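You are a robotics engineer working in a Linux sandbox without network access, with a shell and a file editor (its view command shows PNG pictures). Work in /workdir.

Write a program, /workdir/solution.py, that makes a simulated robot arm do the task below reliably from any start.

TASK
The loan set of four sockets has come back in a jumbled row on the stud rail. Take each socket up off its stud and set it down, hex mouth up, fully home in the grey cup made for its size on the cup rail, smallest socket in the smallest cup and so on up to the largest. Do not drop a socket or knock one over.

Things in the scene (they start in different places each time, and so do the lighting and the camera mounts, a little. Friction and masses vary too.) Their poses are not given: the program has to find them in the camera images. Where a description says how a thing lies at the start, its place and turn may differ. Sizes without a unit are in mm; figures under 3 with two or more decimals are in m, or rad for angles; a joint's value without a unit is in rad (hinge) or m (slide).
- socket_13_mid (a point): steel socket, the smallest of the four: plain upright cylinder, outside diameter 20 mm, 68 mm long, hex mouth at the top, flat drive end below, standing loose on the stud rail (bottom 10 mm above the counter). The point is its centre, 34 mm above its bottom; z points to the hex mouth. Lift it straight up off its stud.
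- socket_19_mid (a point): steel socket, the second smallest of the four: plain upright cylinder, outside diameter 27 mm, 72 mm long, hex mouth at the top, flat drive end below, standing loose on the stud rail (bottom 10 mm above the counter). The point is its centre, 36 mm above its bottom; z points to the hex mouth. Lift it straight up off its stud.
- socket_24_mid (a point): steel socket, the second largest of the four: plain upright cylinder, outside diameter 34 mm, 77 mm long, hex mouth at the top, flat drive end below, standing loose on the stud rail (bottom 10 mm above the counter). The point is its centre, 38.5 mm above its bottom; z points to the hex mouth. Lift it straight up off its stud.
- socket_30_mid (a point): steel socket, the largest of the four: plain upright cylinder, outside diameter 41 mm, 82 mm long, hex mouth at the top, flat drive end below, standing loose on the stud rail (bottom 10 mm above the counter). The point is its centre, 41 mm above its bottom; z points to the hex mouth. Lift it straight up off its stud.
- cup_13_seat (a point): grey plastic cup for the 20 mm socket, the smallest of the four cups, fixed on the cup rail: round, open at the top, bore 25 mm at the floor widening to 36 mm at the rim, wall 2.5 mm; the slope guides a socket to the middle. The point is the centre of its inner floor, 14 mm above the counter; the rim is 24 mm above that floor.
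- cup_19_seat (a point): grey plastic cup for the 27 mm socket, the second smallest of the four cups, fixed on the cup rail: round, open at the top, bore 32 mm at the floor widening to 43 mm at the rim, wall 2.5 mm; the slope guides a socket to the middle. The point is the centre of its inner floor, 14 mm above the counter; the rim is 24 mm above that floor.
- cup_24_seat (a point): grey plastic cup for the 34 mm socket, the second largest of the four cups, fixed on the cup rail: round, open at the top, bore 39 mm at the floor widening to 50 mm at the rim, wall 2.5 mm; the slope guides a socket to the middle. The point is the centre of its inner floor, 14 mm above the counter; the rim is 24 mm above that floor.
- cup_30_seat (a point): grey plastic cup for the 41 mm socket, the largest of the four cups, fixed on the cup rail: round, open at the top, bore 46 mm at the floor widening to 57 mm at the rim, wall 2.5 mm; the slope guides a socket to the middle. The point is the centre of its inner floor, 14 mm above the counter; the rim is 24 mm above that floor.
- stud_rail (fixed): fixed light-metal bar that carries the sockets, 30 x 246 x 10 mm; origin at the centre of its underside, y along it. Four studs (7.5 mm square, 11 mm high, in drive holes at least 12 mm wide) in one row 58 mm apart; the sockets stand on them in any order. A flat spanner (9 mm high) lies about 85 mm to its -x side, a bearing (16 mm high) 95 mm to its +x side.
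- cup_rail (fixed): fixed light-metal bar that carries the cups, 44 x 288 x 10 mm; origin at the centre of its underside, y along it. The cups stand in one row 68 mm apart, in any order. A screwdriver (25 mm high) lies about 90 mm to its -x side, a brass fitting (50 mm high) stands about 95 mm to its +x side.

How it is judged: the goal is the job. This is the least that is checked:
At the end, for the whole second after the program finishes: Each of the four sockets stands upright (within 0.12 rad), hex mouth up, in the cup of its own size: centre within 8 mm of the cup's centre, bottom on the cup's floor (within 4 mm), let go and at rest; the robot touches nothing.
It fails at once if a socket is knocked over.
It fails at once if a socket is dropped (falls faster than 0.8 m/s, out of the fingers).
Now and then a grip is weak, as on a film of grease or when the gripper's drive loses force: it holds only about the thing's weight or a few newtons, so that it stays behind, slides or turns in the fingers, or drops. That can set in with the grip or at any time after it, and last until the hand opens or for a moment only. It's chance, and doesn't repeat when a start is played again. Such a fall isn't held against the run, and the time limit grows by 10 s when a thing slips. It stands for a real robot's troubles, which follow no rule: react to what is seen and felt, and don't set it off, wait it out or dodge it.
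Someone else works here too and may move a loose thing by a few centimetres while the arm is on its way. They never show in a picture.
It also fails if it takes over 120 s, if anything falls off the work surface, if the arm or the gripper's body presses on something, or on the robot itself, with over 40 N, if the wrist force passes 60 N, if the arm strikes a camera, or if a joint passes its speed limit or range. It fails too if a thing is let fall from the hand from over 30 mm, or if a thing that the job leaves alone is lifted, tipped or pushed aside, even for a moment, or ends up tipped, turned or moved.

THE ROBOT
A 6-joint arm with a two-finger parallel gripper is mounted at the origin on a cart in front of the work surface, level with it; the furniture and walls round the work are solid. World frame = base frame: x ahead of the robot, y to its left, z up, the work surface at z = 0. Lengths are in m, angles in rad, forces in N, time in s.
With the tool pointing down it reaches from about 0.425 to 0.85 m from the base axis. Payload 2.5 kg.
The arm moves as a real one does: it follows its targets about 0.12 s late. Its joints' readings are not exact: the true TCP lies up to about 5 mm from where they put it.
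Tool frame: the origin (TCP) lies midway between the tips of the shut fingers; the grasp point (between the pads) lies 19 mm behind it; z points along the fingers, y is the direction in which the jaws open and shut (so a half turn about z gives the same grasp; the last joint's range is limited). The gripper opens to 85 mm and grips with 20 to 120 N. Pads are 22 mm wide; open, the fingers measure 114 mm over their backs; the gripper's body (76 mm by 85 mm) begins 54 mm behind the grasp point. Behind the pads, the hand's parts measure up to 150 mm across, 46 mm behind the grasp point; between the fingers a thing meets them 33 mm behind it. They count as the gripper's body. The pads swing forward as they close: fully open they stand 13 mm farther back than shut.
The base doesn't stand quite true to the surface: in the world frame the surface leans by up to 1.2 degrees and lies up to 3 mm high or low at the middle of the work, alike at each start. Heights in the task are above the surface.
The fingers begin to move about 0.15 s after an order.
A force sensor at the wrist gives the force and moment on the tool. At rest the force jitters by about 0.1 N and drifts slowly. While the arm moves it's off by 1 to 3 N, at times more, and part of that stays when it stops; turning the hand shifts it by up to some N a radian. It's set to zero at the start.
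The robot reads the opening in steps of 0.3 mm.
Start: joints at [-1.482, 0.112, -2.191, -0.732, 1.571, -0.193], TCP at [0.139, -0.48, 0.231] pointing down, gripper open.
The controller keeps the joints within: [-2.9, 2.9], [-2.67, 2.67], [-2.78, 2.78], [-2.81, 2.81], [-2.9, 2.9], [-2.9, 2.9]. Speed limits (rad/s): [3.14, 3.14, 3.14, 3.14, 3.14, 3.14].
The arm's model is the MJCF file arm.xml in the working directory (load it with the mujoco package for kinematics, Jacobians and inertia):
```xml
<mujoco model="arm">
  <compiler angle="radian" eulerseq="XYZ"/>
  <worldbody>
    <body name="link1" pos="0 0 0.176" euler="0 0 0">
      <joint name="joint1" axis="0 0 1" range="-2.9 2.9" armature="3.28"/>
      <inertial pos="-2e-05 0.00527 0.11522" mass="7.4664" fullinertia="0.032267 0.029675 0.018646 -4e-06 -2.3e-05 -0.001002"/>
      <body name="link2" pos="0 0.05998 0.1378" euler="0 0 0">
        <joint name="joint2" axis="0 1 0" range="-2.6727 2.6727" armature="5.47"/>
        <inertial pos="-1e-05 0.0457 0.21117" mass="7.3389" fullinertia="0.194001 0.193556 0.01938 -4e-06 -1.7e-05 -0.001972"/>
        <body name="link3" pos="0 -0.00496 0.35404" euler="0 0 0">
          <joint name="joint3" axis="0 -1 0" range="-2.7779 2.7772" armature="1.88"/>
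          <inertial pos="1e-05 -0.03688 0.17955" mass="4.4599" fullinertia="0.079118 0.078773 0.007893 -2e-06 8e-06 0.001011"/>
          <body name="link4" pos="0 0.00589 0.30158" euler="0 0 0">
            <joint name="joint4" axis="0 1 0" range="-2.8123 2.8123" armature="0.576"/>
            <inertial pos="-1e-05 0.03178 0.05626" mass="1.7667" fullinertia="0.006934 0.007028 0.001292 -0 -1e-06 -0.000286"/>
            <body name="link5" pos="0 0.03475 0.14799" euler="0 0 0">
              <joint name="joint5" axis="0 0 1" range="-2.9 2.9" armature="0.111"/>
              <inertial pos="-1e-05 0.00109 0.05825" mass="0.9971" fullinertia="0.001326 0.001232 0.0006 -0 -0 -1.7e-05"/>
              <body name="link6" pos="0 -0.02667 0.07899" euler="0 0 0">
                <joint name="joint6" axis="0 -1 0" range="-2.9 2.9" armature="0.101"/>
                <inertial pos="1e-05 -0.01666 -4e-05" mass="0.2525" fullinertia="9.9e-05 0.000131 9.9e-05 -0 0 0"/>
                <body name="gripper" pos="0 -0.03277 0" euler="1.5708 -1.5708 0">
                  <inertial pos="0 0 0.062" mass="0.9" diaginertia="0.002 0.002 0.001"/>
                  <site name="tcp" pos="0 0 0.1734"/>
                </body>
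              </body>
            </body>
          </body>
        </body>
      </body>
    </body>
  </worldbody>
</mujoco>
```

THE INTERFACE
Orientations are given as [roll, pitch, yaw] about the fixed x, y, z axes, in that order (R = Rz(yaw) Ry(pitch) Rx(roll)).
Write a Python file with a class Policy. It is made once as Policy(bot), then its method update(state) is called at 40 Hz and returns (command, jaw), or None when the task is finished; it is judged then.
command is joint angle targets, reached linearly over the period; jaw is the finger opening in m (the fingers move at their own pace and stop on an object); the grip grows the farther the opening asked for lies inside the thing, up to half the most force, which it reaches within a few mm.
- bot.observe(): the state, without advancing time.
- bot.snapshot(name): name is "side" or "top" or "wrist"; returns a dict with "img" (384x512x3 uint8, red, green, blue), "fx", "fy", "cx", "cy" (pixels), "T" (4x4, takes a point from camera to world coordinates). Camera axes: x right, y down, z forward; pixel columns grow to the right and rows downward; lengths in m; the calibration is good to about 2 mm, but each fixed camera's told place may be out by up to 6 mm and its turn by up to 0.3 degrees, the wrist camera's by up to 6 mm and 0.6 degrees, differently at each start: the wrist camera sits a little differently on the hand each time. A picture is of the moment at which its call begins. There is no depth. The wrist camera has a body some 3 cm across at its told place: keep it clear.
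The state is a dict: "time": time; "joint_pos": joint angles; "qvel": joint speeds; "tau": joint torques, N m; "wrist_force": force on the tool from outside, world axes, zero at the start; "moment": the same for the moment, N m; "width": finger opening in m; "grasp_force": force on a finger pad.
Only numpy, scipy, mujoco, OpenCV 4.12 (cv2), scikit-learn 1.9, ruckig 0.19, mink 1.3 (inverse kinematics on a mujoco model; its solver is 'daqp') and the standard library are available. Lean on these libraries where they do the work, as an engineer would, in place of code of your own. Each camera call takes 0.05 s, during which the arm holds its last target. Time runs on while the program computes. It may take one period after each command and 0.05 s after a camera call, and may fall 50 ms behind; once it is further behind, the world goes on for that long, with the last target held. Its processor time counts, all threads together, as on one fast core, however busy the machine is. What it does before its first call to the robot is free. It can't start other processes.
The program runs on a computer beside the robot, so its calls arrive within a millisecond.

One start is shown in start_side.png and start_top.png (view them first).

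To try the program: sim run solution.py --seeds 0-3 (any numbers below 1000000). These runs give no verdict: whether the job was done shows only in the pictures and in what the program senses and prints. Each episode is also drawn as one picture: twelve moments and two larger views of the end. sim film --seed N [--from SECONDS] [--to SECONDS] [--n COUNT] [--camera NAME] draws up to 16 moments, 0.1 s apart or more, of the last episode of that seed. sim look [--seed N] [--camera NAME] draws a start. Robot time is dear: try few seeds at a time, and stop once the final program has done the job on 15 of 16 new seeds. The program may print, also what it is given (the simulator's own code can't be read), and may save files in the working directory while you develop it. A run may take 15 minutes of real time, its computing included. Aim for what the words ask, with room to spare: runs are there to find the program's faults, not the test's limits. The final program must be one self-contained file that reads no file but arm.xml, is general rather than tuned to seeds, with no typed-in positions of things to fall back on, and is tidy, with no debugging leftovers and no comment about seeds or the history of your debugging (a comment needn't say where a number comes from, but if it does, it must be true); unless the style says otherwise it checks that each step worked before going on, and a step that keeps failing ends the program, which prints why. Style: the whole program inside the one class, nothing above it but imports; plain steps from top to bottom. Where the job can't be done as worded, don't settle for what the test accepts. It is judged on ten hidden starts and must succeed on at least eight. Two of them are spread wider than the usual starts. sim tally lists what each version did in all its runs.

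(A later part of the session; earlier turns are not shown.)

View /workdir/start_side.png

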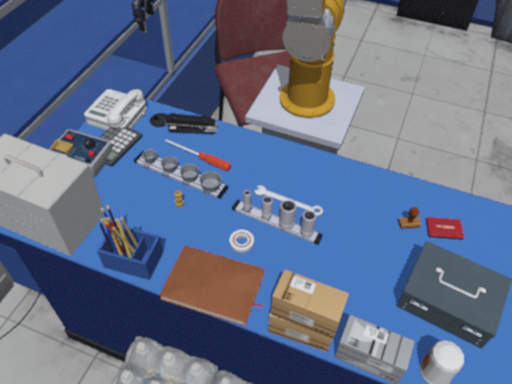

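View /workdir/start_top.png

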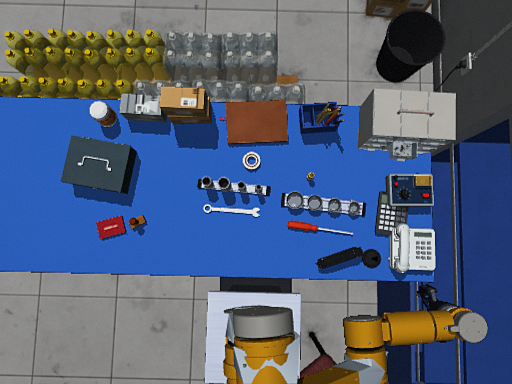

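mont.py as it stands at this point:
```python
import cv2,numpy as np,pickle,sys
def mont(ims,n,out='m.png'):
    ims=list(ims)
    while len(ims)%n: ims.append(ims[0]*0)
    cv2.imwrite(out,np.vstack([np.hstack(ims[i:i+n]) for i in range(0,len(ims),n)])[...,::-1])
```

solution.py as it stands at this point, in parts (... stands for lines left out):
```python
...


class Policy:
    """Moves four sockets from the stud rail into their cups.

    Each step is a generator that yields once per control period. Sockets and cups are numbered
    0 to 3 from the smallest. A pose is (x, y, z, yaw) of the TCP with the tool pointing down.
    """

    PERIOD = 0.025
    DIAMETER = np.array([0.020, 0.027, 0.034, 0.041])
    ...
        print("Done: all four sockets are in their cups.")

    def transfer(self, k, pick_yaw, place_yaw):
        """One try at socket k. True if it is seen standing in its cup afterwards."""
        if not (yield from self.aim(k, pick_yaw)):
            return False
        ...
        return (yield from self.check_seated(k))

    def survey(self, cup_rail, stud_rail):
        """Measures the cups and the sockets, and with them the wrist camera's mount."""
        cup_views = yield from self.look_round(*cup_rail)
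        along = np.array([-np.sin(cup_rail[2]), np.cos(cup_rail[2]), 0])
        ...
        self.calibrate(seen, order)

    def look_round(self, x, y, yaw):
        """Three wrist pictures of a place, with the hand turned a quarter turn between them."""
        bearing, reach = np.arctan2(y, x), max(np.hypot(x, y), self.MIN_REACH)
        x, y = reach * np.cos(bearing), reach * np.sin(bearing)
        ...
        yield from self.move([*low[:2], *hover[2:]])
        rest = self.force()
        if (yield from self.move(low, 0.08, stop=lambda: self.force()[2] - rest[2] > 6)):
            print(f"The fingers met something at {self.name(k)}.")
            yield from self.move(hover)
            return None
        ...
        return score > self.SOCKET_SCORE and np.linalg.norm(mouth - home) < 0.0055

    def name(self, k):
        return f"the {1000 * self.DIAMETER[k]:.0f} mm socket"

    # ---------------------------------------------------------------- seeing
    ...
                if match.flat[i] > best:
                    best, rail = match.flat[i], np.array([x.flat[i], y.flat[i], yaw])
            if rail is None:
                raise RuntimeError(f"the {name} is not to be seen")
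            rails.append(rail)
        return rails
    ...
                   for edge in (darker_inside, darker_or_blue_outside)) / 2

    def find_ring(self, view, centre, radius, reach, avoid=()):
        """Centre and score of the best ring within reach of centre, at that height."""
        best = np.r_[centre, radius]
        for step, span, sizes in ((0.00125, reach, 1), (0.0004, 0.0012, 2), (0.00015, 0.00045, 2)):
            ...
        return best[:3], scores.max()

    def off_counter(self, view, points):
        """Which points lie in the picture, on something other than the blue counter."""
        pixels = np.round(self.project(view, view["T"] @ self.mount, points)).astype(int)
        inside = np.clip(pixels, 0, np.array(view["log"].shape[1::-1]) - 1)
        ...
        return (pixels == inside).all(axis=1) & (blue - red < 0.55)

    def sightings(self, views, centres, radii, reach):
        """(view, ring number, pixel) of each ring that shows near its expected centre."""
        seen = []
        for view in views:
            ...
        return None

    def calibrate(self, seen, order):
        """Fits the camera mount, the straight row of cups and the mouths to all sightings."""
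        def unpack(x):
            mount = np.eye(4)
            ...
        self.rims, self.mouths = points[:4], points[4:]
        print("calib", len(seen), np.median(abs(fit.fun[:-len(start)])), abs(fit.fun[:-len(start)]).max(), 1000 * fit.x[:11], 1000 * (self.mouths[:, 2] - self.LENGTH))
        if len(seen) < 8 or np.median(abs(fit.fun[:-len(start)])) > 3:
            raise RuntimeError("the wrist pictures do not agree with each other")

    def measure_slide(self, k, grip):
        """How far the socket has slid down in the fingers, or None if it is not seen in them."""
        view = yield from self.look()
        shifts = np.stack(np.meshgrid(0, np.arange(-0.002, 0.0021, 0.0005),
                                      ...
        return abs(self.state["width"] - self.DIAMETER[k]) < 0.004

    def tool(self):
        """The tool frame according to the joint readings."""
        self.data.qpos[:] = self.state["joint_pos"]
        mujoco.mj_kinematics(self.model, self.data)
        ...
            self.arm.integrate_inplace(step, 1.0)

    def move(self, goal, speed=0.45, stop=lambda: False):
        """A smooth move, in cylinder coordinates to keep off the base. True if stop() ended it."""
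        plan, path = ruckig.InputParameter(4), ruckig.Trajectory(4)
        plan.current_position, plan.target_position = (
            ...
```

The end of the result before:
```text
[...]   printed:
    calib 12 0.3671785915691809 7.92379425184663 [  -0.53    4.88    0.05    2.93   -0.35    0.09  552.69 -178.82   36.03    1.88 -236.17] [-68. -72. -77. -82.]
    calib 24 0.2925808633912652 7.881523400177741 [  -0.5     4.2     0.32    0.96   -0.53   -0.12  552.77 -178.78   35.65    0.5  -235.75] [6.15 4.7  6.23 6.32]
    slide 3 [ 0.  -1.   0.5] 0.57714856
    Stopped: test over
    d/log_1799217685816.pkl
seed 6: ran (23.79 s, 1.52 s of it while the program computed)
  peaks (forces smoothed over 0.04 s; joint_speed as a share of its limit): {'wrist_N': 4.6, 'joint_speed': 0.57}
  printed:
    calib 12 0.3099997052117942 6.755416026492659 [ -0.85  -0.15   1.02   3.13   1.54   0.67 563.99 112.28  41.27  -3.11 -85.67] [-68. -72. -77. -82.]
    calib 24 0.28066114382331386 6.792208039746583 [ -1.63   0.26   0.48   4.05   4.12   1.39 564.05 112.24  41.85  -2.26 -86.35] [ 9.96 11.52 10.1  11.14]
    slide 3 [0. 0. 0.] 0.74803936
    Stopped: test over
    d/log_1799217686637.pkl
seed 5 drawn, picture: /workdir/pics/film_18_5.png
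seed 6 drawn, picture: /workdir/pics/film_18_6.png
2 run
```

```bash
cd /workdir; python -c "
from mont import *
o=[]
for f in('d/log_1799217685816.pkl','d/log_1799217686637.pkl'):
    o+=[cv2.resize(c['img'][90:290,110:400],None,fx=3,fy=3,interpolation=cv2.INTER_CUBIC) for c in pickle.load(open(f,'rb'))[0][-2:]]
mont(o,2)"; sim film --seed 5 --from 18.8 --to 21.8 --n 16 --camera side
```

View /workdir/m.png

```text
picture: /workdir/pics/part_0_5.png
```

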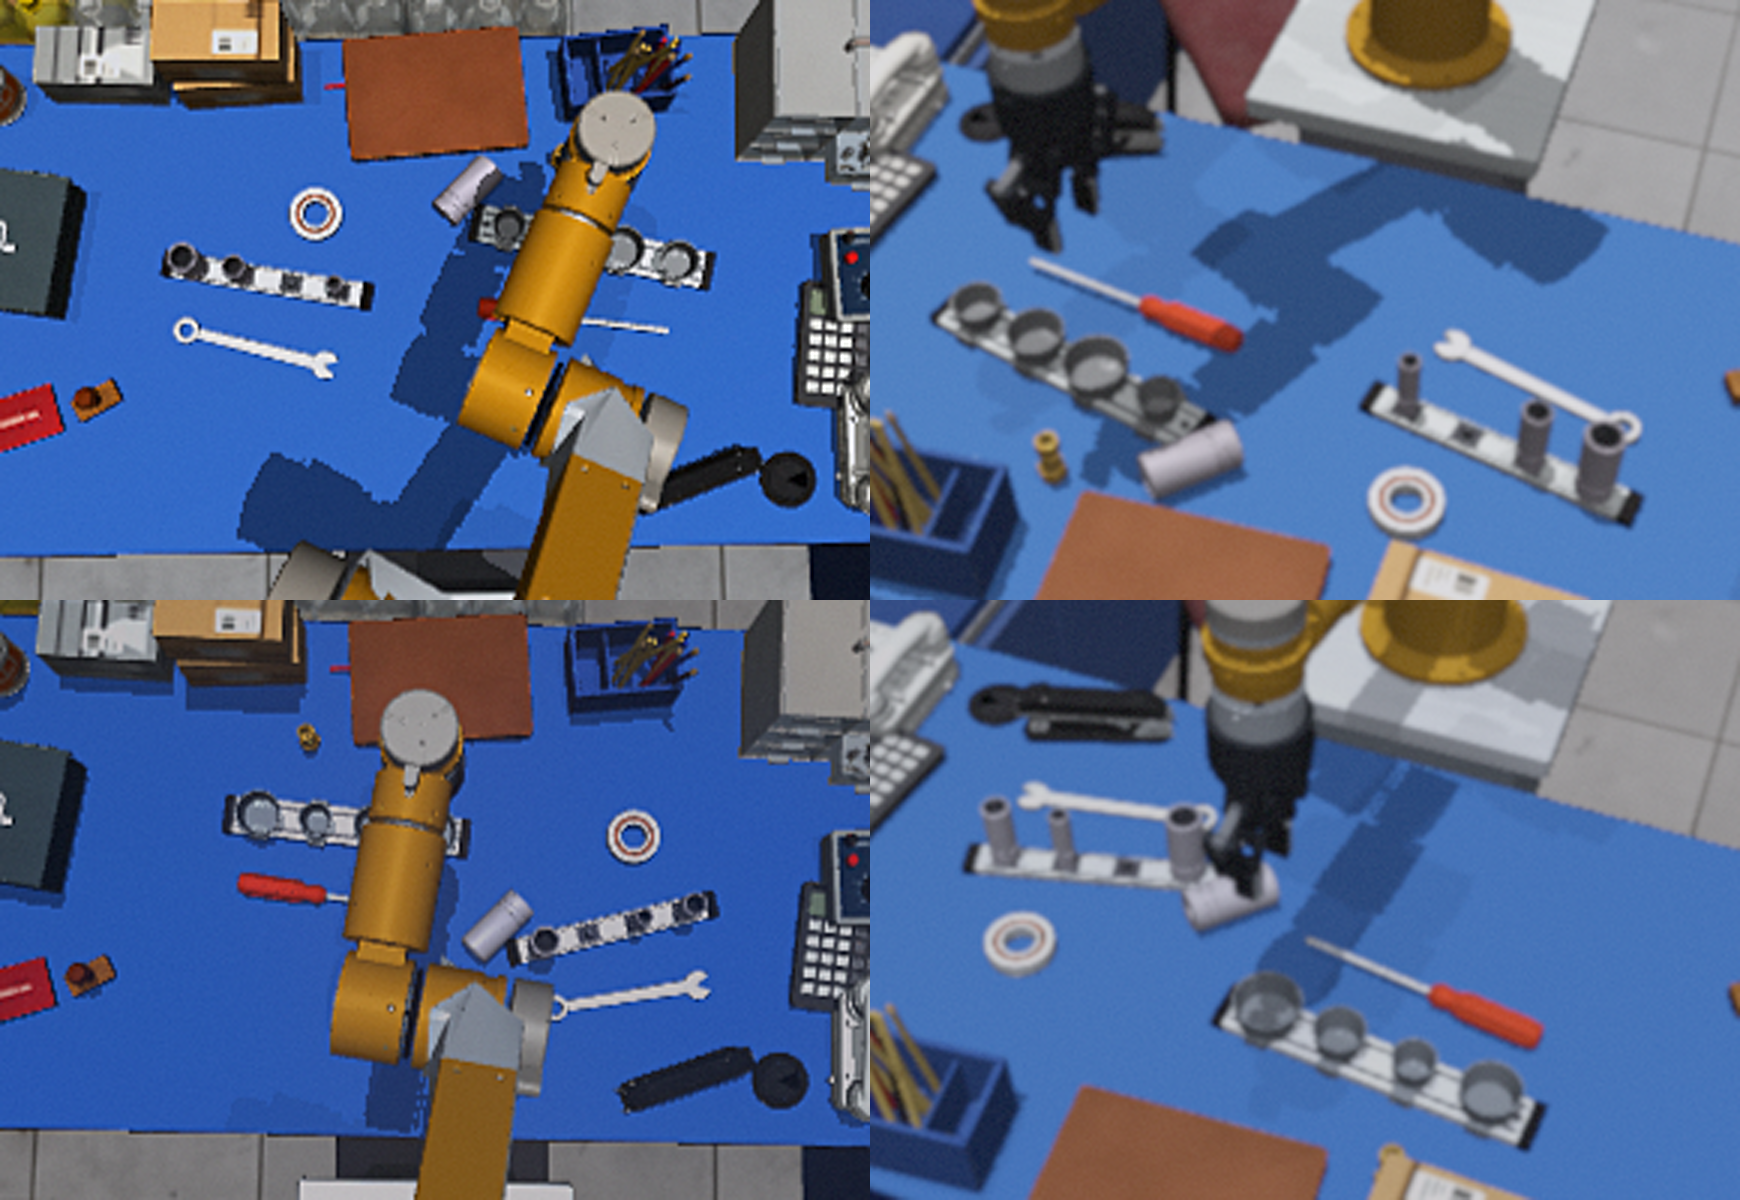

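```bash
cd /workdir; cp solution.py v1.py; cat > solution.py <<'E'
import cv2
import mink
import mujoco
import numpy as np
import ruckig
from scipy import ndimage
from scipy.optimize import least_squares, linear_sum_assignment
from scipy.spatial.transform import Rotation


class Policy:
    """Moves four sockets from the stud rail into their cups.

    Each step is a generator that yields once per control period. Sockets and cups are numbered
    0 to 3 from the smallest. The hand's yaw is the heading of its camera side; its lean is its
    tilt from the vertical towards that side.
    """

    PERIOD = 0.025
    DIAMETER = np.array([0.020, 0.027, 0.034, 0.041])
    LENGTH = np.array([0.068, 0.072, 0.077, 0.082])
    MOUTH_RING = 0.474 * DIAMETER - 0.00125     # radius of the light ring round a socket's mouth
    RIM_RING = DIAMETER / 2 + 0.0088            # radius of the light ring that is a cup's rim
    BITE = 0.019 + LENGTH / 4                   # depth of the TCP below the mouth in a grip
    CUP_PITCH, CUP_DEPTH, RIM_HEIGHT, RAIL_HEIGHT = 0.068, 0.024, 0.038, 0.010
    SURVEY_HEIGHT = 0.20
    MAX_TWIST = 2.1                             # most yaw, either way, from the arm's bearing
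    LEAN = np.radians(30)                       # lean of the grip on a lying socket
    FIRM = 40                                   # least pad force of a sound grip
    SOCKET_SCORE = 0.38                         # least ring score that counts as a socket's mouth
    TRIES = 6
    UP = np.array([0.0, 0.0, 1.0])

    def __init__(self, bot):
        self.bot = bot
        self.model = mujoco.MjModel.from_xml_path("arm.xml")
        self.data = mujoco.MjData(self.model)
        self.arm = mink.Configuration(self.model)
        self.task = mink.FrameTask("tcp", "site", position_cost=1.0, orientation_cost=0.5)
        self.state = bot.observe()
        self.arm.update(np.array(self.state["joint_pos"]))
        tool = self.tool()
        self.position, self.yaw, self.lean = tool[:3, 3], np.arctan2(tool[1, 0], tool[0, 0]), 0.0
        self.jaw = 0.085
        self.mount = np.eye(4)                  # correction to the wrist camera's told pose
        self.rims = np.zeros((4, 3))            # centres of the cups' rims
        self.mouths = np.zeros((4, 3))          # centres of the sockets' mouths, as last seen
        self.lost = set()                       # sockets that have to be looked for
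        self.waiting = [3, 2, 1, 0]             # sockets still to be done, in turn
        self.steps = self.job()

    def update(self, state):
        self.state = state
        try:
            next(self.steps)
        except StopIteration:
            return None
        except RuntimeError as reason:
            print(f"Stopped: {reason}.")
            return None
        return self.arm.q.copy(), self.jaw

    # ---------------------------------------------------------------- the job

    def job(self):
        cup_rail, stud_rail = self.find_rails()
        yield from self.survey(cup_rail, stud_rail)
        turn = min((-np.pi / 2, np.pi / 2), key=lambda quarter: max(
            abs(self.twist(rail, rail[2] + quarter)) for rail in (cup_rail, stud_rail)))
        tries = [0] * 4
        while self.waiting:
            k = self.waiting[0]
            tries[k] += 1
            if tries[k] > self.TRIES:
                raise RuntimeError(f"{self.name(k)} is not in its cup after {self.TRIES} tries")
            if (yield from self.transfer(k, stud_rail[2] + turn, cup_rail[2] + turn)):
                self.waiting.remove(k)
            if not self.waiting:
                yield from self.travel(self.above(self.rims.mean(axis=0)), self.yaw)
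                view = yield from self.look()
                self.waiting = [k for k in range(4) if not self.seated(k, view)]
        print("Done: all four sockets are seen standing in their cups.")

    def transfer(self, k, pick_yaw, place_yaw):
        """One try at socket k. True if it is seen standing in its cup afterwards."""
        if k in self.lost and not (yield from self.recover(k, pick_yaw - np.pi / 2)):
            return False
        if not (yield from self.aim(k, pick_yaw)):
            return False
        grip = yield from self.pick(k)
        if grip is None:
            return False
        slide = yield from self.carry(k, grip, place_yaw)
        if slide is None:
            print(f"Lost {self.name(k)} on the way.")
            self.lost.add(k)
            return False
        yield from self.place(k, slide)
        return self.seated(k, (yield from self.look()))

    def survey(self, cup_rail, stud_rail):
        """Measures the cups and the sockets, and with them the wrist camera's mount."""
        cup_views = yield from self.look_round(cup_rail, cup_rail[2])
        along = self.CUP_PITCH * self.heading(cup_rail[2] + np.pi / 2)
        slots = np.r_[cup_rail[:2], self.RIM_HEIGHT] + np.outer(np.arange(4) - 1.5, along)
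        scores = [[sum(self.find_ring(view, slot, radius, 0.024)[1] for view in cup_views)
                   for radius in self.RIM_RING] for slot in slots]
        order = linear_sum_assignment(scores, maximize=True)[1]
        self.rims[order] = slots
        self.calibrate(self.sightings(cup_views, self.rims, self.RIM_RING, 0.024), order)

        stud_views = yield from self.look_round(stud_rail, stud_rail[2])
        for k in (3, 2, 1, 0):
            mouth = self.locate(k, stud_views, stud_rail, self.mouths[k + 1:])
            if mouth is None:
                raise RuntimeError(f"{self.name(k)} is not to be seen at the stud rail")
            self.mouths[k] = mouth
        seen = self.sightings(cup_views, self.rims, self.RIM_RING, 0.003)
        seen += [(view, 4 + k, pixel) for view, k, pixel
                 in self.sightings(stud_views, self.mouths, self.MOUTH_RING, 0.003)]
        self.calibrate(seen, order)

    def aim(self, k, yaw):
        """Hovers over socket k, turned clear of the others, and measures its mouth afresh."""
        mouth = self.mouths[k]
        turns = sorted(np.radians(np.arange(-180, 180, 10)), key=abs)
        yaws = [yaw + turn for turn in turns
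                if self.hand_fits(k, mouth - self.BITE[k] * self.UP, yaw + turn)]
        if not yaws:
            return self.put_off(k)
        self.jaw = self.DIAMETER[k] + 0.034
        yield from self.travel(mouth + 0.025 * self.UP, yaws[0])
        found, score = self.find_ring((yield from self.look()), mouth, self.MOUTH_RING[k], 0.010)
        if score < self.SOCKET_SCORE or np.linalg.norm(found - mouth) > 0.007:
            print(f"Did not see {self.name(k)} where it was.")
            self.lost.add(k)
            return False
        self.mouths[k] = found
        return True

    def pick(self, k):
        """Grips socket k and eases it up. Returns its mouth in the tool frame, or None."""
        low = self.mouths[k] - self.BITE[k] * self.UP
        yield from self.move([*low[:2], self.position[2]])
        if (yield from self.lower(low[2], 0.08)):
            print(f"The fingers met something at {self.name(k)}.")
            self.lost.add(k)
            return None
        if (yield from self.close(k)):
            view = yield from self.look(0)
            mouth, score = self.find_ring(view, self.mouths[k], self.MOUTH_RING[k], 0.005)
            grip = (mouth - view["tool"][:3, 3]) @ view["tool"][:3, :3]
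            yield from self.move(low + 0.007 * self.UP, speed=0.05)
            slide = yield from self.measure_slide(k, grip)
            if score > self.SOCKET_SCORE and slide is not None and slide < 0.003 and self.firm(k):
                return grip
            yield from self.lower(low[2], 0.01)
        print(f"The grip on {self.name(k)} did not hold.")
        yield from self.let_go(k)
        return None

    def carry(self, k, grip, yaw):
        """Takes the socket to just above its cup. Returns how far it slid, or None if it is gone.

        It goes so high that it clears the other sockets even if it slides to the fingertips.
        """
        high = self.mouths[:, 2].max() + self.LENGTH[k]
        x, y, rim = self.rims[k] - grip[0] * self.heading(yaw)
        for goal, goal_yaw in (([*self.position[:2], high], self.yaw), ([x, y, high], yaw),
                               ([x, y, rim + 0.025 + self.LENGTH[k] - self.BITE[k]], yaw)):
            for _ in self.move(goal, goal_yaw):
                if self.holding(k):
                    self.mouths[k, :2] = self.tool()[:2, 3]
                yield
            if not self.holding(k):
                return None
        slide = yield from self.measure_slide(k, grip)
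        if not self.holding(k):
            return None
        return self.BITE[k] / 2 if slide is None else slide

    def place(self, k, slide):
        """Sets the socket on its cup's floor and lets go.

        A socket that has turned in the fingers lands on the rim: it is then tried to either side.
        """
        start = self.position.copy()
        floor = self.rims[k, 2] - self.CUP_DEPTH + self.LENGTH[k] - self.BITE[k]
        for shift in (0, 0.008, -0.008):
            yield from self.move(start + shift * self.heading(self.yaw))
            yield from self.wait(0.4 if shift else 0)
            yield from self.feel_down(k, floor + slide, floor - 0.008)
            if self.position[2] < floor + slide + self.CUP_DEPTH / 2:
                break
            yield from self.move([*self.position[:2], start[2] + slide], speed=0.1)
            start[2] += slide
        else:
            raise RuntimeError(f"{self.name(k)} does not go into its cup")
        yield from self.let_go(k)

    def feel_down(self, k, expected, limit):
        """Goes down until the socket is borne from below, giving way to pushes from the side."""
        rest, firm = self.force(), True
        for _ in range(round(10 / self.PERIOD)):
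            push = self.force() - rest
            side = np.hypot(*push[:2])
            if push[2] > max(4, side) or self.position[2] < limit:
                break
            firm = firm and self.firm(k)
            speed = np.clip(3 * (self.position[2] - expected - 0.002), 0.008, 0.04 if firm else 0.02)
            give = push[:2] / max(side, 1) * np.clip(0.002 * (side - 2.5), 0, 0.01)
            velocity = np.r_[give, -speed if side < 6 else 0]
            self.command(self.position + self.PERIOD * velocity, self.yaw, self.lean)
            yield
        self.command([*self.position[:2], self.tool()[2, 3]], self.yaw, self.lean)

    def seated(self, k, view):
        """Whether the view shows the mouth of socket k where it belongs."""
        home = self.rims[k] + (self.LENGTH[k] - self.CUP_DEPTH) * self.UP
        mouth, score = self.find_ring(view, home, self.MOUTH_RING[k], 0.010)
        self.mouths[k] = home
        if score > self.SOCKET_SCORE and np.linalg.norm(mouth - home) < 0.006:
            return True
        print(f"Did not see {self.name(k)} home in its cup.")
        self.lost.add(k)
        return False

    def put_off(self, k):
        print(f"No room for the hand at {self.name(k)}: the others go first.")
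        self.waiting.append(self.waiting.pop(0))
        return False

    def name(self, k):
        return f"the {1000 * self.DIAMETER[k]:.0f} mm socket"

    # ---------------------------------------------------------------- a socket that went astray

    def recover(self, k, yaw):
        """Looks for socket k and stands it up if it lies. True once it stands in a known place."""
        near = self.mouths[k]
        for _ in range(3):
            views = yield from self.look_round(near, yaw)
            mouth = self.locate(k, views, near, np.delete(self.mouths, k, axis=0))
            if mouth is not None:
                self.mouths[k] = mouth
                self.lost.remove(k)
                return True
            lying = self.find_lying(k, views, near)
            if lying is None:
                near = (near + self.rims[k]) / 2
                continue
            centre, axis, room = lying
            if np.linalg.norm(centre[:2] - near[:2]) < 0.06:
                self.mouths[k, :2] = centre[:2]
                return (yield from self.stand_up(k, centre, self.mouthward(k, views, centre, axis),
                                                 room))
            near = centre
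        raise RuntimeError(f"{self.name(k)} is not to be found")

    def stand_up(self, k, centre, axis, room):
        """Grips a lying socket with the hand leaning and sets it upright on a free spot.

        Where the hand cannot lean, it only lays the socket on that spot, mouth outwards.
        """
        ground = centre[2] - self.DIAMETER[k] / 2
        hold = np.r_[centre[:2], ground + 0.008] + 0.2 * self.LENGTH[k] * self.heading(axis)
        grips = [(yaw, lean) for yaw, lean in ((axis, self.LEAN), (axis, 0), (axis + np.pi, 0))
                 if self.hand_fits(k, hold, yaw, lean)]
        spot = self.free_spot(k, room, hold)
        if not grips or spot is None:
            return self.put_off(k)
        yaw, lean = grips[0]
        print(f"Found {self.name(k)} lying: {'standing it up' if lean else 'laying it clear'}.")
        self.jaw = self.DIAMETER[k] + 0.018
        yield from self.travel(self.above(hold), yaw, lean)
        yield from self.move([*hold[:2], ground + 0.105])
        yield from self.wait(0.3)
        if not (yield from self.lower(hold[2] + 0.012, 0.08)):
            yield from self.lower(ground - 0.008, 0.02)
        yield from self.move(self.position + 0.003 * self.UP)
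        if (yield from self.close(k)):
            tool = self.tool()
            mouth = (centre + self.LENGTH[k] / 2 * self.heading(axis) - tool[:3, 3]) @ tool[:3, :3]
            depth = 0.7 * self.LENGTH[k] if lean else tool[2, 3] - ground
            twist = 0 if yaw == axis else np.copysign(self.MAX_TWIST, self.twist(hold, yaw))
            yield from self.travel(self.above(spot), self.bearing(spot) + twist,
                                   lean - np.pi / 2 if lean else 0)
            yield from self.move([*spot[:2], ground + depth + 0.015], speed=0.25)
            yield from self.wait(0.3)
            yield from self.feel_down(k, ground + depth + 0.003, ground + depth - 0.012)
            if self.holding(k):
                self.mouths[k] = (self.tool() @ np.r_[mouth, 1])[:3]
                if lean:
                    self.lost.remove(k)
        yield from self.let_go(k)
        yield from self.move(self.above(self.position))
        return k not in self.lost

    def free_spot(self, k, room, near):
        """A nearby place on bare counter where the hand can lean both ways, or None."""
        points, clearance = room
        reach = np.hypot(points[:, 0], points[:, 1])
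        merit = np.minimum(clearance, 0.06) - 0.05 * np.linalg.norm(points - near, axis=1)
        for i in np.argsort(-merit):
            spot, yaw = np.r_[points[i, :2], near[2]], self.bearing(points[i])
            if (clearance[i] > 0.03 and 0.48 < reach[i] < 0.68
                    and self.hand_fits(k, spot, yaw, self.LEAN)
                    and self.hand_fits(k, spot + 0.035 * self.UP, yaw, self.LEAN - np.pi / 2)):
                return spot
        return None

    def hand_fits(self, k, position, yaw, lean=0.0):
        """Whether the hand can take this pose at socket k without touching another socket."""
        angles = np.linspace(0, 2 * np.pi, 12, endpoint=False)
        others = np.array([self.mouths[j] + self.DIAMETER[j] / 2 * self.heading(angle) - z * self.UP
                           for j in range(4) if j != k and j not in self.lost
                           for angle in angles for z in (0, 0.025, 0.05)]).reshape(-1, 3)
        local = (others - position) @ self.rotation(yaw, lean).as_matrix()
        parts = (((0, 0, -0.025), (0.016, self.DIAMETER[k] / 2 + 0.035, 0.030)),    # fingers
                 ((0, 0, -0.070), (0.025, 0.075, 0.030)),                           # linkage
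                 ((0, 0, -0.160), (0.043, 0.048, 0.092)),                           # body
                 ((0.070, -0.014, -0.143), (0.025, 0.025, 0.025)))                  # camera
        return (0.39 < np.hypot(*position[:2]) < 0.8
                and abs(self.twist(position, yaw)) <= self.MAX_TWIST
                and not any((abs(local - middle) < half).all(axis=1).any() for middle, half in parts))

    def find_lying(self, k, views, near):
        """Centre and heading of a lying socket k, and the room on the counter round it; or None."""
        cell, height = 0.002, self.rims[:, 2].mean() - self.RIM_HEIGHT + self.DIAMETER[k] / 2
        points = self.grid(near[:2] - 0.2, near[:2] + 0.2, cell, height)
        plans = [self.plan(view, view["T"] @ self.mount, points) for view in views]
        thing = np.min([self.not_blue(plan) for plan in plans], axis=0)
        grey = np.max([(np.ptp(plan, axis=2) < 0.3 * plan.max(axis=2)) & (plan.max(axis=2) > 45)
                       for plan in plans], axis=0)
        score, i, yaw = self.find_bar(thing * grey, cell, self.DIAMETER[k], self.LENGTH[k], 0.002)
        if score < 0.55:
            return None
        centre, axis = points[i], yaw + np.pi / 2
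        along, across = (abs((points - centre) @ self.heading(angle)) for angle in (axis, yaw))
        itself = (along < self.LENGTH[k] / 2 + 0.008) & (across < self.DIAMETER[k] / 2 + 0.006)
        clearance = cell * ndimage.distance_transform_edt(np.pad((thing < 0.5) | itself, 1))
        return centre, axis, (points[::4, ::4].reshape(-1, 3), clearance[1:-1:4, 1:-1:4].ravel())

    def mouthward(self, k, views, centre, axis):
        """Heading of a lying socket's mouth: away from the groove that runs round its drive end."""
        along = np.arange(-self.LENGTH[k] / 2, self.LENGTH[k] / 2, 0.0005)
        arc = [self.DIAMETER[k] / 2 * (np.cos(a) * self.UP + np.sin(a) * self.heading(axis + np.pi / 2))
               for a in np.linspace(-0.7, 0.7, 15)]
        skin = centre + along[:, None, None] * self.heading(axis) + np.array(arc)
        band = (abs(along) > self.LENGTH[k] / 2 - 0.024) & (abs(along) < self.LENGTH[k] / 2 - 0.007)
        ahead = 0
        for view in views:
            shade = np.log(self.plan(view, view["T"] @ self.mount, skin)[..., 0] + 15)
            line = np.median(abs(shade - ndimage.median_filter(shade, size=(17, 1))), axis=1)
            ahead += line[band & (along > 0)].max() - line[band & (along < 0)].max()
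        return axis + np.pi if ahead > 0 else axis

    # ---------------------------------------------------------------- seeing

    def find_rails(self):
        """(x, y, yaw) of the cup rail and of the stud rail, roughly, from the top camera."""
        top, cell = self.bot.snapshot("top"), 0.003
        points = self.grid([0.2, -0.7], [0.95, 0.7], cell, self.RAIL_HEIGHT)
        thing = self.not_blue(self.plan(top, top["T"], points))
        rails = []
        for name, width, length in (("cup rail", 0.044, 0.288), ("stud rail", 0.030, 0.246)):
            score, i, yaw = self.find_bar(thing, cell, width, length, 0.006)
            if score < 0.6:
                raise RuntimeError(f"the {name} is not to be seen")
            rails.append(np.r_[points[i][:2], yaw])
            offsets = points - points[i]
            thing[(abs(offsets @ self.heading(yaw)) < width)
                  & (abs(offsets @ self.heading(yaw + np.pi / 2)) < length / 2)] = 0
        return rails

    def look(self, settle=0.3):
        """A wrist picture, taken once the arm has settled, with its log red and log blue."""
        yield from self.wait(settle)
        self.state = self.bot.observe()
        view = dict(self.bot.snapshot("wrist"), tool=self.tool())
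        smooth = cv2.GaussianBlur(view["img"].astype(np.float32), (0, 0), 0.6)
        view["log"] = np.log(np.ascontiguousarray(smooth[..., ::2]) + 15)
        return view

    def look_round(self, place, yaw):
        """Three wrist pictures of a place, with the hand turned a quarter turn between them."""
        bearing = self.bearing(place)
        middle = (self.twist(place, yaw) + np.pi / 2) % np.pi - np.pi / 2
        first = np.copysign(np.pi / 2, self.yaw - bearing - middle)
        over = self.above(np.clip(np.hypot(*place[:2]), 0.425, 0.68) * self.heading(bearing))
        self.jaw = 0.085
        yield from self.move([*self.position[:2], max(self.position[2], over[2])])
        views = []
        for turn, lower in ((first, 0), (0, 0.055), (-first, 0)):
            twist = np.clip(middle + turn, -self.MAX_TWIST, self.MAX_TWIST)
            yield from self.move(over - lower * self.UP, bearing + twist)
            views.append((yield from self.look()))
        return views

    @staticmethod
    def project(view, camera, points):
        local = (points - camera[:3, 3]) @ camera[:3, :3]
        return local[..., :2] / local[..., 2:] * [view["fx"], view["fy"]] + [view["cx"], view["cy"]]

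    @staticmethod
    def grid(low, high, cell, height):
        x, y = np.mgrid[low[0]:high[0]:cell, low[1]:high[1]:cell]
        return np.dstack([x, y, np.full_like(x, height)])

    def plan(self, view, camera, points):
        """The colours that a view shows at a grid of points; black outside the picture."""
        pixels = self.project(view, camera, points).astype(np.float32)
        return cv2.remap(view["img"], pixels, None, cv2.INTER_LINEAR).astype(np.float32)

    @staticmethod
    def not_blue(plan):
        red, blue = plan[..., 0], plan[..., 2]
        return np.clip((0.4 - (blue - red) / (blue + red + 10)) / 0.25, 0, 1)

    @staticmethod
    def find_bar(thing, cell, width, length, gap):
        """Score, cell and yaw of the best free-standing bar in a plan; at yaw 0 it runs along y."""
        half = round((length / 2 + 0.025) / cell)
        x, y = np.mgrid[-half:half + 1, -half:half + 1] * cell
        matches = []
        for yaw in np.radians(np.arange(-90, 90, 3)):
            across = abs(x * np.cos(yaw) + y * np.sin(yaw)) - width / 2
            along = abs(y * np.cos(yaw) - x * np.sin(yaw)) - length / 2
            bar = (across < 0) & (along < 0)
            sides = (across > gap) & (across < 4 * gap) & (along < 0)
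            ends = (across < 0) & (along > 0.002) & (along < 0.015)
            kernel = bar / bar.sum() - 0.6 * sides / sides.sum() - 0.4 * ends / ends.sum()
            match = cv2.filter2D(thing.astype(np.float32), -1, kernel.astype(np.float32))
            matches.append((match.max(), np.unravel_index(match.argmax(), match.shape), yaw))
        return max(matches)

    def ring_scores(self, view, rings):
        """How much each level circle (x, y, z, radius) looks like a light ring, up to 1."""
        camera = view["T"] @ self.mount
        lens = np.array([[view["fx"], 0, view["cx"]], [0, view["fy"], view["cy"]], [0, 0, 1]])
        to_image = camera[:3, :3] @ lens.T
        angles = np.linspace(0, 2 * np.pi, 40, endpoint=False)
        spokes = (np.c_[np.cos(angles), np.sin(angles), 0 * angles] @ to_image).astype(np.float32)
        centres = ((rings[:, :3] - camera[:3, 3]) @ to_image).astype(np.float32)
        radii = rings[:, 3:].astype(np.float32)
        samples = []
        for radius in (radii - 0.0022, radii, radii + 0.0022):
            u, v, w = (centres[:, [i]] + radius * spokes[:, i] for i in range(3))
            samples.append(cv2.remap(view["log"], u / w, v / w, cv2.INTER_LINEAR,
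                                     borderMode=cv2.BORDER_REPLICATE))
        inward, outward = samples[1] - samples[0], samples[1] - samples[2]
        darker_inside = np.minimum(inward[..., 0], inward[..., 1])
        darker_or_blue_outside = np.maximum(outward[..., 0] - np.minimum(outward[..., 1], 0), 0)
        return sum((edge / (abs(edge) + 0.2)).mean(axis=1)
                   for edge in (darker_inside, darker_or_blue_outside)) / 2

    def find_ring(self, view, centre, radius, reach, avoid=()):
        """Centre and score of the best ring within reach of centre, at that height."""
        best = np.r_[centre, radius]
        coarse = np.clip(reach / 16, 0.0005, 0.00125)
        for step, span, sizes in ((coarse, reach, 1), (0.0004, 0.0012, 2), (0.00015, 0.00045, 2)):
            shifts = np.arange(-round(span / step), round(span / step) + 1) * step
            rings = best + np.stack(np.meshgrid(shifts, shifts, 0, 0), axis=-1).reshape(-1, 4)
            rings = rings[self.off_counter(view, rings[:, :3])]
            for other in avoid:
                rings = rings[np.linalg.norm(rings[:, :2] - other[:2], axis=1) > 0.022]
            if len(rings) == 0:
                return np.array(centre), 0.0
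            rings = np.vstack([rings + [0, 0, 0, i * step * min(0.5, 25 * radius)]
                               for i in range(-sizes, sizes + 1)])
            scores = np.concatenate([self.ring_scores(view, rings[i:i + 5000])
                                     for i in range(0, len(rings), 5000)])
            best = rings[scores.argmax()]
        return best[:3], scores.max()

    def off_counter(self, view, points):
        """Which points lie in the picture, on something other than the blue counter."""
        pixels = np.round(self.project(view, view["T"] @ self.mount, points)).astype(int)
        inside = np.clip(pixels, 0, np.array(view["log"].shape[1::-1]) - 1)
        red, blue = view["log"][inside[:, 1], inside[:, 0]].T
        return (pixels == inside).all(axis=1) & (blue - red < 0.55)

    def sightings(self, views, centres, radii, reach, least=0.25):
        """(view, ring number, pixel) of each ring that shows near its expected centre."""
        seen = []
        for view in views:
            for k, (centre, radius) in enumerate(zip(centres, radii)):
                found, score = self.find_ring(view, centre, radius, reach)
                if score > least:
                    seen.append((view, k, self.project(view, view["T"] @ self.mount, found)))
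        return seen

    def locate(self, k, views, near, avoid):
        """The mouth of a standing socket k, where the views agree on it, or None."""
        ground, radius = self.rims[:, 2].mean() - self.RIM_HEIGHT, self.MOUTH_RING[k]
        near = np.r_[near[:2], ground + self.RAIL_HEIGHT + self.LENGTH[k]]
        for lead in views:
            guess, _ = self.find_ring(lead, near, radius, 0.14, avoid)
            seen = self.sightings(views, [guess], [radius], 0.014, self.SOCKET_SCORE + 0.07)
            if len(seen) < 2:
                continue
            fit = least_squares(lambda point: np.ravel(
                [self.project(view, view["T"] @ self.mount, point) - pixel
                 for view, _, pixel in seen]), guess, loss="soft_l1", x_scale=0.001)
            if np.median(abs(fit.fun)) < 1.5 and abs(fit.x[2] - near[2]) < 0.02:
                return fit.x
        return None

    def calibrate(self, seen, order):
        """Fits the camera mount, the straight row of cups and the mouths to all sightings."""
        def unpack(x):
            mount = np.eye(4)
            mount[:3, 3], mount[:3, :3] = x[:3], Rotation.from_rotvec(x[3:6]).as_matrix()
            along = Rotation.from_euler("xz", x[9:11]).apply([0, self.CUP_PITCH, 0])
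            rims = x[6:9] + np.outer(np.argsort(order) - 1.5, along)
            return mount, np.vstack([rims, x[11:].reshape(4, 3)])

        def errors(x):
            mount, points = unpack(x)
            misses = [self.project(view, view["T"] @ mount, points[i]) - pixel
                      for view, i, pixel in seen]
            return np.r_[np.ravel(misses) / pixel_noise, (x - start) / spread]

        pixel_noise = 0.3
        row = self.rims[order[3]] - self.rims[order[0]]
        start = np.r_[np.zeros(6), self.rims.mean(axis=0), 0, np.arctan2(-row[0], row[1]),
                      self.mouths.ravel()]
        spread = np.r_[[0.003] * 3, [0.005] * 3, 0.03, 0.03, 0.005, 0.02, 0.2, [0.01] * 12]
        fit = least_squares(errors, start, loss="soft_l1", x_scale=spread)
        if len(seen) < 8 or np.median(abs(fit.fun[:-len(start)])) > 4:
            raise RuntimeError("the wrist pictures do not agree with each other")
        self.mount, points = unpack(fit.x)
        self.rims, self.mouths = points[:4], points[4:]

    def measure_slide(self, k, grip):
        """How far the socket has slid down in the fingers, or None if it is not seen in them."""
        view = yield from self.look()
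        shifts = np.stack(np.meshgrid(0, np.arange(-0.002, 0.0021, 0.0005),
                                      np.arange(-0.006, 0.04, 0.0005)), axis=-1).reshape(-1, 3)
        centres = (grip + shifts) @ view["tool"][:3, :3].T + view["tool"][:3, 3]
        scores = self.ring_scores(view, np.c_[centres, np.full(len(centres), self.MOUTH_RING[k])])
        return shifts[scores.argmax(), 2] if scores.max() > self.SOCKET_SCORE else None

    # ---------------------------------------------------------------- feeling and gripping

    def force(self):
        return np.array(self.state["wrist_force"])

    def holding(self, k):
        return abs(self.state["width"] - self.DIAMETER[k]) < 0.004

    def firm(self, k):
        return self.holding(k) and self.state["grasp_force"] > self.FIRM

    def close(self, k):
        """Closes the fingers on socket k. True if they grip it firmly."""
        yield from self.wait(0.2)
        yield from self.set_jaw(self.DIAMETER[k] - 0.010)
        yield from self.wait(0.2)
        return self.firm(k)

    def let_go(self, k):
        """Opens the fingers and backs the hand away along its own axis."""
        yield from self.set_jaw(self.DIAMETER[k] + 0.026)
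        back = -(self.BITE[k] + 0.025) * self.tool()[:3, 2]
        yield from self.move(self.position + back, speed=0.2)

    def set_jaw(self, opening):
        self.jaw = opening
        yield from self.wait(0.25)
        for _ in range(20):
            width = self.state["width"]
            yield from self.wait(0.1)
            if abs(self.state["width"] - width) < 0.0005:
                return

    # ---------------------------------------------------------------- moving

    @staticmethod
    def heading(angle):
        return np.array([np.cos(angle), np.sin(angle), 0.0])

    @staticmethod
    def bearing(place):
        return np.arctan2(place[1], place[0])

    @staticmethod
    def rotation(yaw, lean):
        return mink.SO3.from_rpy_radians(np.pi, lean, yaw)

    def twist(self, place, yaw):
        """The yaw relative to the arm's bearing at a place, within a half turn either way."""
        return (yaw - self.bearing(place) + np.pi) % (2 * np.pi) - np.pi

    def above(self, place):
        return np.r_[place[:2], self.SURVEY_HEIGHT]

    def tool(self):
        """The tool frame according to the joint readings."""
        self.data.qpos[:] = self.state["joint_pos"]
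        mujoco.mj_kinematics(self.model, self.data)
        frame = np.eye(4)
        frame[:3, :3] = self.data.site("tcp").xmat.reshape(3, 3)
        frame[:3, 3] = self.data.site("tcp").xpos
        return frame

    def command(self, position, yaw, lean):
        self.position, self.yaw, self.lean = np.array(position, dtype=float), yaw, lean
        self.task.set_target(
            mink.SE3.from_rotation_and_translation(self.rotation(yaw, lean), self.position))
        for _ in range(2):
            step = mink.solve_ik(self.arm, [self.task], 1.0, "daqp", damping=1e-6)
            self.arm.integrate_inplace(step, 1.0)

    def move(self, goal, yaw=None, lean=None, speed=0.45):
        """A smooth move, in cylinder coordinates to keep off the base."""
        yaw = self.yaw if yaw is None else yaw
        lean = self.lean if lean is None else lean
        plan, path = ruckig.InputParameter(5), ruckig.Trajectory(5)
        plan.current_position, plan.target_position = (
            [np.hypot(*p[:2]), self.bearing(p), p[2], self.twist(p, turn), tilt]
            for p, turn, tilt in ((self.position, self.yaw, self.lean), (goal, yaw, lean)))
        scale = [1, 1.6, 1, 4.5, 1.8]
        plan.max_velocity, plan.max_acceleration, plan.max_jerk = np.outer([speed, 1.5, 12], scale)
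        ruckig.Ruckig(5).calculate(plan, path)
        for time in np.arange(0, path.duration, self.PERIOD) + self.PERIOD:
            reach, bearing, z, twist, tilt = path.at_time(min(time, path.duration))[0]
            self.command(reach * self.heading(bearing) + z * self.UP, bearing + twist, tilt)
            yield

    def travel(self, goal, yaw, lean=0.0):
        """Goes up, across above the tops of all sockets, and down to goal."""
        high = max(self.mouths[:, 2].max() + 0.03, goal[2])
        yield from self.move([*self.position[:2], max(high, self.position[2])])
        yield from self.move([*goal[:2], high], yaw, lean)
        yield from self.move(goal)

    def lower(self, height, speed):
        """Goes straight down to a height. True if it stopped short, against something."""
        rest = self.force()
        for _ in self.move([*self.position[:2], height], speed=speed):
            if np.linalg.norm(self.force() - rest) > 6:
                self.command([*self.position[:2], self.tool()[2, 3]], self.yaw, self.lean)
                return True
            yield
        return False

    def wait(self, seconds):
        for _ in range(round(seconds / self.PERIOD)):
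            yield
E
cat > wrap.txt <<'E'

import pickle, time as _t
np.set_printoptions(precision=2,suppress=True,linewidth=170)
_P=Policy
class _Bot:
    def __init__(s,b): s.b=b; s.log=[]
    def observe(s): return s.b.observe()
    def snapshot(s,n):
        st=s.b.observe(); c=s.b.snapshot(n); s.log.append(dict(c,st=st,cam=n)); return c
class Policy(_P):
    def __init__(s,bot):
        s.tr=[]; s.calls=[]; super().__init__(_Bot(bot))
    def measure_slide(s,k,g):
        r=yield from super().measure_slide(k,g)
        if r is None or abs(r)>0.001: print('  slide',k,r,g*1e3,'t',s.state['time'])
        return r
    def feel_down(s,k,e,l):
        p=s.position.copy()
        yield from super().feel_down(k,e,l); print('  down',k,'dz %.1f'%(1e3*(s.position[2]-e)),'dxy',1e3*(s.position-p)[:2],'t %.1f'%s.state['time'])
    def seated(s,k,v):
        home=s.rims[k]+(s.LENGTH[k]-s.CUP_DEPTH)*s.UP; m,sc=s.find_ring(v,home,s.MOUTH_RING[k],0.010); print('  seat',k,1e3*(m-home)[:2],'%.2f'%sc)
        return super().seated(k,v)
    def find_lying(s,k,views,near):
        r=super().find_lying(k,views,near); s.calls.append((k,views,near.copy(),s.mouths.copy())); print('  lying',k,near,r and (r[0]*1e3,r[1]),'t',s.state['time']); return r
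    def mouthward(s,*a):
        r=super().mouthward(*a); print('  mouthward',r); return r
    def free_spot(s,*a):
        r=super().free_spot(*a); print('  spot',r); return r
    def update(s,st):
        try: r=super().update(st)
        except Exception:
            import traceback; print(traceback.format_exc()); r=None
        s.tr.append(np.r_[st['time'],s.position,s.yaw,s.tool()[:3,3],st['wrist_force'],st['moment'],st['width'],st['grasp_force'],s.jaw])
        if r is None:
            T=np.array(s.tr); g=T[:,15]>45
            for i in np.flatnonzero(g[:-1]&~g[1:]):
                if T[i,16]<T[i,14]:
                    j=np.flatnonzero(g[:i]==0)[-1]; print('WEAK at %.2f after %.2f z %.0f'%(T[i,0],T[i,0]-T[j,0],T[i,7]*1e3),T[i:i+40:4,15])
            f='d/log_%d.pkl'%(_t.time()*1000); print(f)
            pickle.dump((s.bot.log,T,s.mount,s.rims,s.mouths,s.calls),open(f,'wb'))
        return r
E
cat > drop.txt <<'E'
_Q=Policy
class Policy(_Q):
    done=False
    def survey(s,a,b):
        yield from super().survey(a,b)
        s.rng=np.random.default_rng(int(a[0]*1e3+b[1]*1e5)%10000); s.waiting=[int(s.rng.integers(4))]; s.when=s.rng.uniform(0.7,1.7); print('drop',s.waiting,s.when)
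    def carry(s,k,grip,yaw):
        t0=s.state['time']; g=super().carry(k,grip,yaw)
        while True:
            try: next(g)
            except StopIteration as e:
                s.done=True; return e.value
            u=s.state['time']-t0-s.when
            if not s.done and u>0: s.jaw=s.DIAMETER[k]+(0.001 if u<0.25 else -0.01)
            yield
    def seated(s,k,v):
        if super().seated(k,v): raise RuntimeError('test over, seated')
        return False
E
cat solution.py wrap.txt drop.txt > inj.py; sim run inj.py --seeds 5-8
```

```text
seed 5: ran (46.6 s, 4.17 s of it while the program computed)
  peaks (forces smoothed over 0.04 s; joint_speed as a share of its limit): {'wrist_N': 3.46, 'joint_speed': 0.64}
  printed:
    drop [2] 1.0725464836167737
    Lost the 34 mm socket on the way.
      lying 2 [0.59 0.12 0.08] (array([518.7 ,  55.94,  14.61]), np.float64(1.2042771838760873)) t 24.5917
      lying 2 [0.52 0.06 0.01] (array([518.7 ,  55.94,  14.61]), np.float64(1.2566370614359172)) t 29.1833
      mouthward 1.2566370614359172
      spot [0.54 0.04 0.01]
    No room for the hand at the 34 mm socket: the others go first.
      lying 2 [0.52 0.06 0.08] (array([518.7 ,  55.94,  14.61]), np.float64(1.2566370614359172)) t 33.0917
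      mouthward 1.2566370614359172
      spot [0.54 0.04 0.01]
    No room for the hand at the 34 mm socket: the others go first.
      lying 2 [0.52 0.06 0.08] (array([518.7 ,  55.94,  14.61]), np.float64(1.2566370614359172)) t 36.925
      mouthward 1.2566370614359172
      spot [0.54 0.04 0.01]
    No room for the hand at the 34 mm socket: the others go first.
      lying 2 [0.52 0.06 0.08] (array([518.7 ,  55.94,  14.61]), np.float64(1.2566370614359172)) t 40.975
      mouthward 1.2566370614359172
      spot [0.54 0.04 0.01]
    No room for the hand at the 34 mm socket: the others go first.
      lying 2 [0.52 0.06 0.08] (array([518.7 ,  55.94,  14.61]), np.float64(1.2566370614359172)) t 44.925
      mouthward 1.2566370614359172
      spot [0.54 0.04 0.01]
    No room for the hand at the 34 mm socket: the others go first.
    Stopped: the 34 mm socket is not in its cup after 6 tries.
    d/log_1799218126249.pkl
seed 6: stopped at 36.90 s: the arm or the gripper's body pressed on something with over 40 N (36.9 s, 2.28 s of it while the program computed)
  peaks (forces smoothed over 0.04 s; joint_speed as a share of its limit): {'wrist_N': 16.59, 'joint_speed': 0.64}
  printed:
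    drop [3] 0.8269383022000757
    Lost the 41 mm socket on the way.
      lying 3 [ 0.49 -0.12  0.09] (array([582.97, -49.66,  24.35]), np.float64(0.05235987755982996)) t 22.5417
      lying 3 [ 0.58 -0.05  0.02] (array([580.97, -51.66,  24.35]), np.float64(0.05235987755982996)) t 26.9833
      mouthward 0.05235987755982996
      spot [ 0.61 -0.07  0.01]
    Found the 41 mm socket lying: standing it up.
seed 7: stopped at 64.60 s: the arm or the gripper's body pressed on something with over 40 N (64.6 s, 3.05 s of it while the program computed)
  peaks (forces smoothed over 0.04 s; joint_speed as a share of its limit): {'wrist_N': 16.52, 'joint_speed': 0.64}
  printed:
    drop [1] 1.0956433916679709
    Lost the 27 mm socket on the way.
      lying 1 [0.52 0.03 0.08] (array([648.03, -42.04,  13.73]), np.float64(2.0943951023931953)) t 22.1417
      lying 1 [ 0.65 -0.04  0.01] (array([646.03, -42.04,  13.73]), np.float64(2.0943951023931953)) t 26.6583
      mouthward 2.0943951023931953
      spot [ 0.61 -0.07  0.01]
    Found the 27 mm socket lying: laying it clear.
      lying 1 [ 0.65 -0.04  0.08] (array([646.03, -42.04,  13.73]), np.float64(2.0943951023931953)) t 37.875
      mouthward 2.0943951023931953
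      spot [ 0.61 -0.07  0.01]
    Found the 27 mm socket lying: laying it clear.
      down 1 dz -3.3 dxy [0. 0.] t 49.0
      lying 1 [ 0.63 -0.05  0.01] (array([605.6 , -76.56,  13.73]), np.float64(0.9424777960769379)) t 55.075
      mouthward 0.9424777960769379
      spot [ 0.61 -0.06  0.01]
    Found the 27 mm socket lying: standing it up.
seed 8: ran (87.95 s, 4.08 s of it while the program computed)
  peaks (forces smoothed over 0.04 s; joint_speed as a share of its limit): {'wrist_N': 16.71, 'joint_speed': 0.66}
  printed:
    drop [0] 1.495343623447877
    Lost the 20 mm socket on the way.
      lying 0 [0.47 0.06 0.08] None t 24.1333
      lying 0 [0.47 0.07 0.06] (array([637.75,  85.02,   9.72]), np.float64(1.2566370614359172)) t 28.2333
      lying 0 [0.64 0.09 0.01] (array([635.75,  85.02,   9.72]), np.float64(1.2566370614359172)) t 32.9083
      mouthward 1.2566370614359172
      spot [0.6  0.1  0.01]
    Found the 20 mm socket lying: standing it up.
      lying 0 [0.64 0.09 0.08] (array([635.75,  85.02,   9.72]), np.float64(1.2566370614359172)) t 44.5167
      mouthward 1.2566370614359172
      spot [0.6  0.1  0.01]
    Found the 20 mm socket lying: standing it up.
      lying 0 [0.64 0.09 0.08] (array([635.75,  85.02,   9.72]), np.float64(1.2566370614359172)) t 56.0583
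      mouthward 1.2566370614359172
      spot [0.6  0.1  0.01]
    Found the 20 mm socket lying: standing it up.
      lying 0 [0.64 0.09 0.08] (array([635.75,  85.02,   9.72]), np.float64(1.2566370614359172)) t 67.7333
      mouthward 1.2566370614359172
      spot [0.6  0.1  0.01]
    Found the 20 mm socket lying: standing it up.
      lying 0 [0.64 0.09 0.08] (array([635.75,  85.02,   9.72]), np.float64(1.2566370614359172)) t 79.1917
      mouthward 1.2566370614359172
      spot [0.6  0.1  0.01]
    Found the 20 mm socket lying: standing it up.
    Stopped: the 20 mm socket is not in its cup after 6 tries.
    d/log_1799218176567.pkl
seed 5 drawn, picture: /workdir/pics/film_22_5.png
seed 6 drawn, picture: /workdir/pics/film_22_6.png
seed 7 drawn, picture: /workdir/pics/film_22_7.png
seed 8 drawn, picture: /workdir/pics/film_22_8.png
4 run
```

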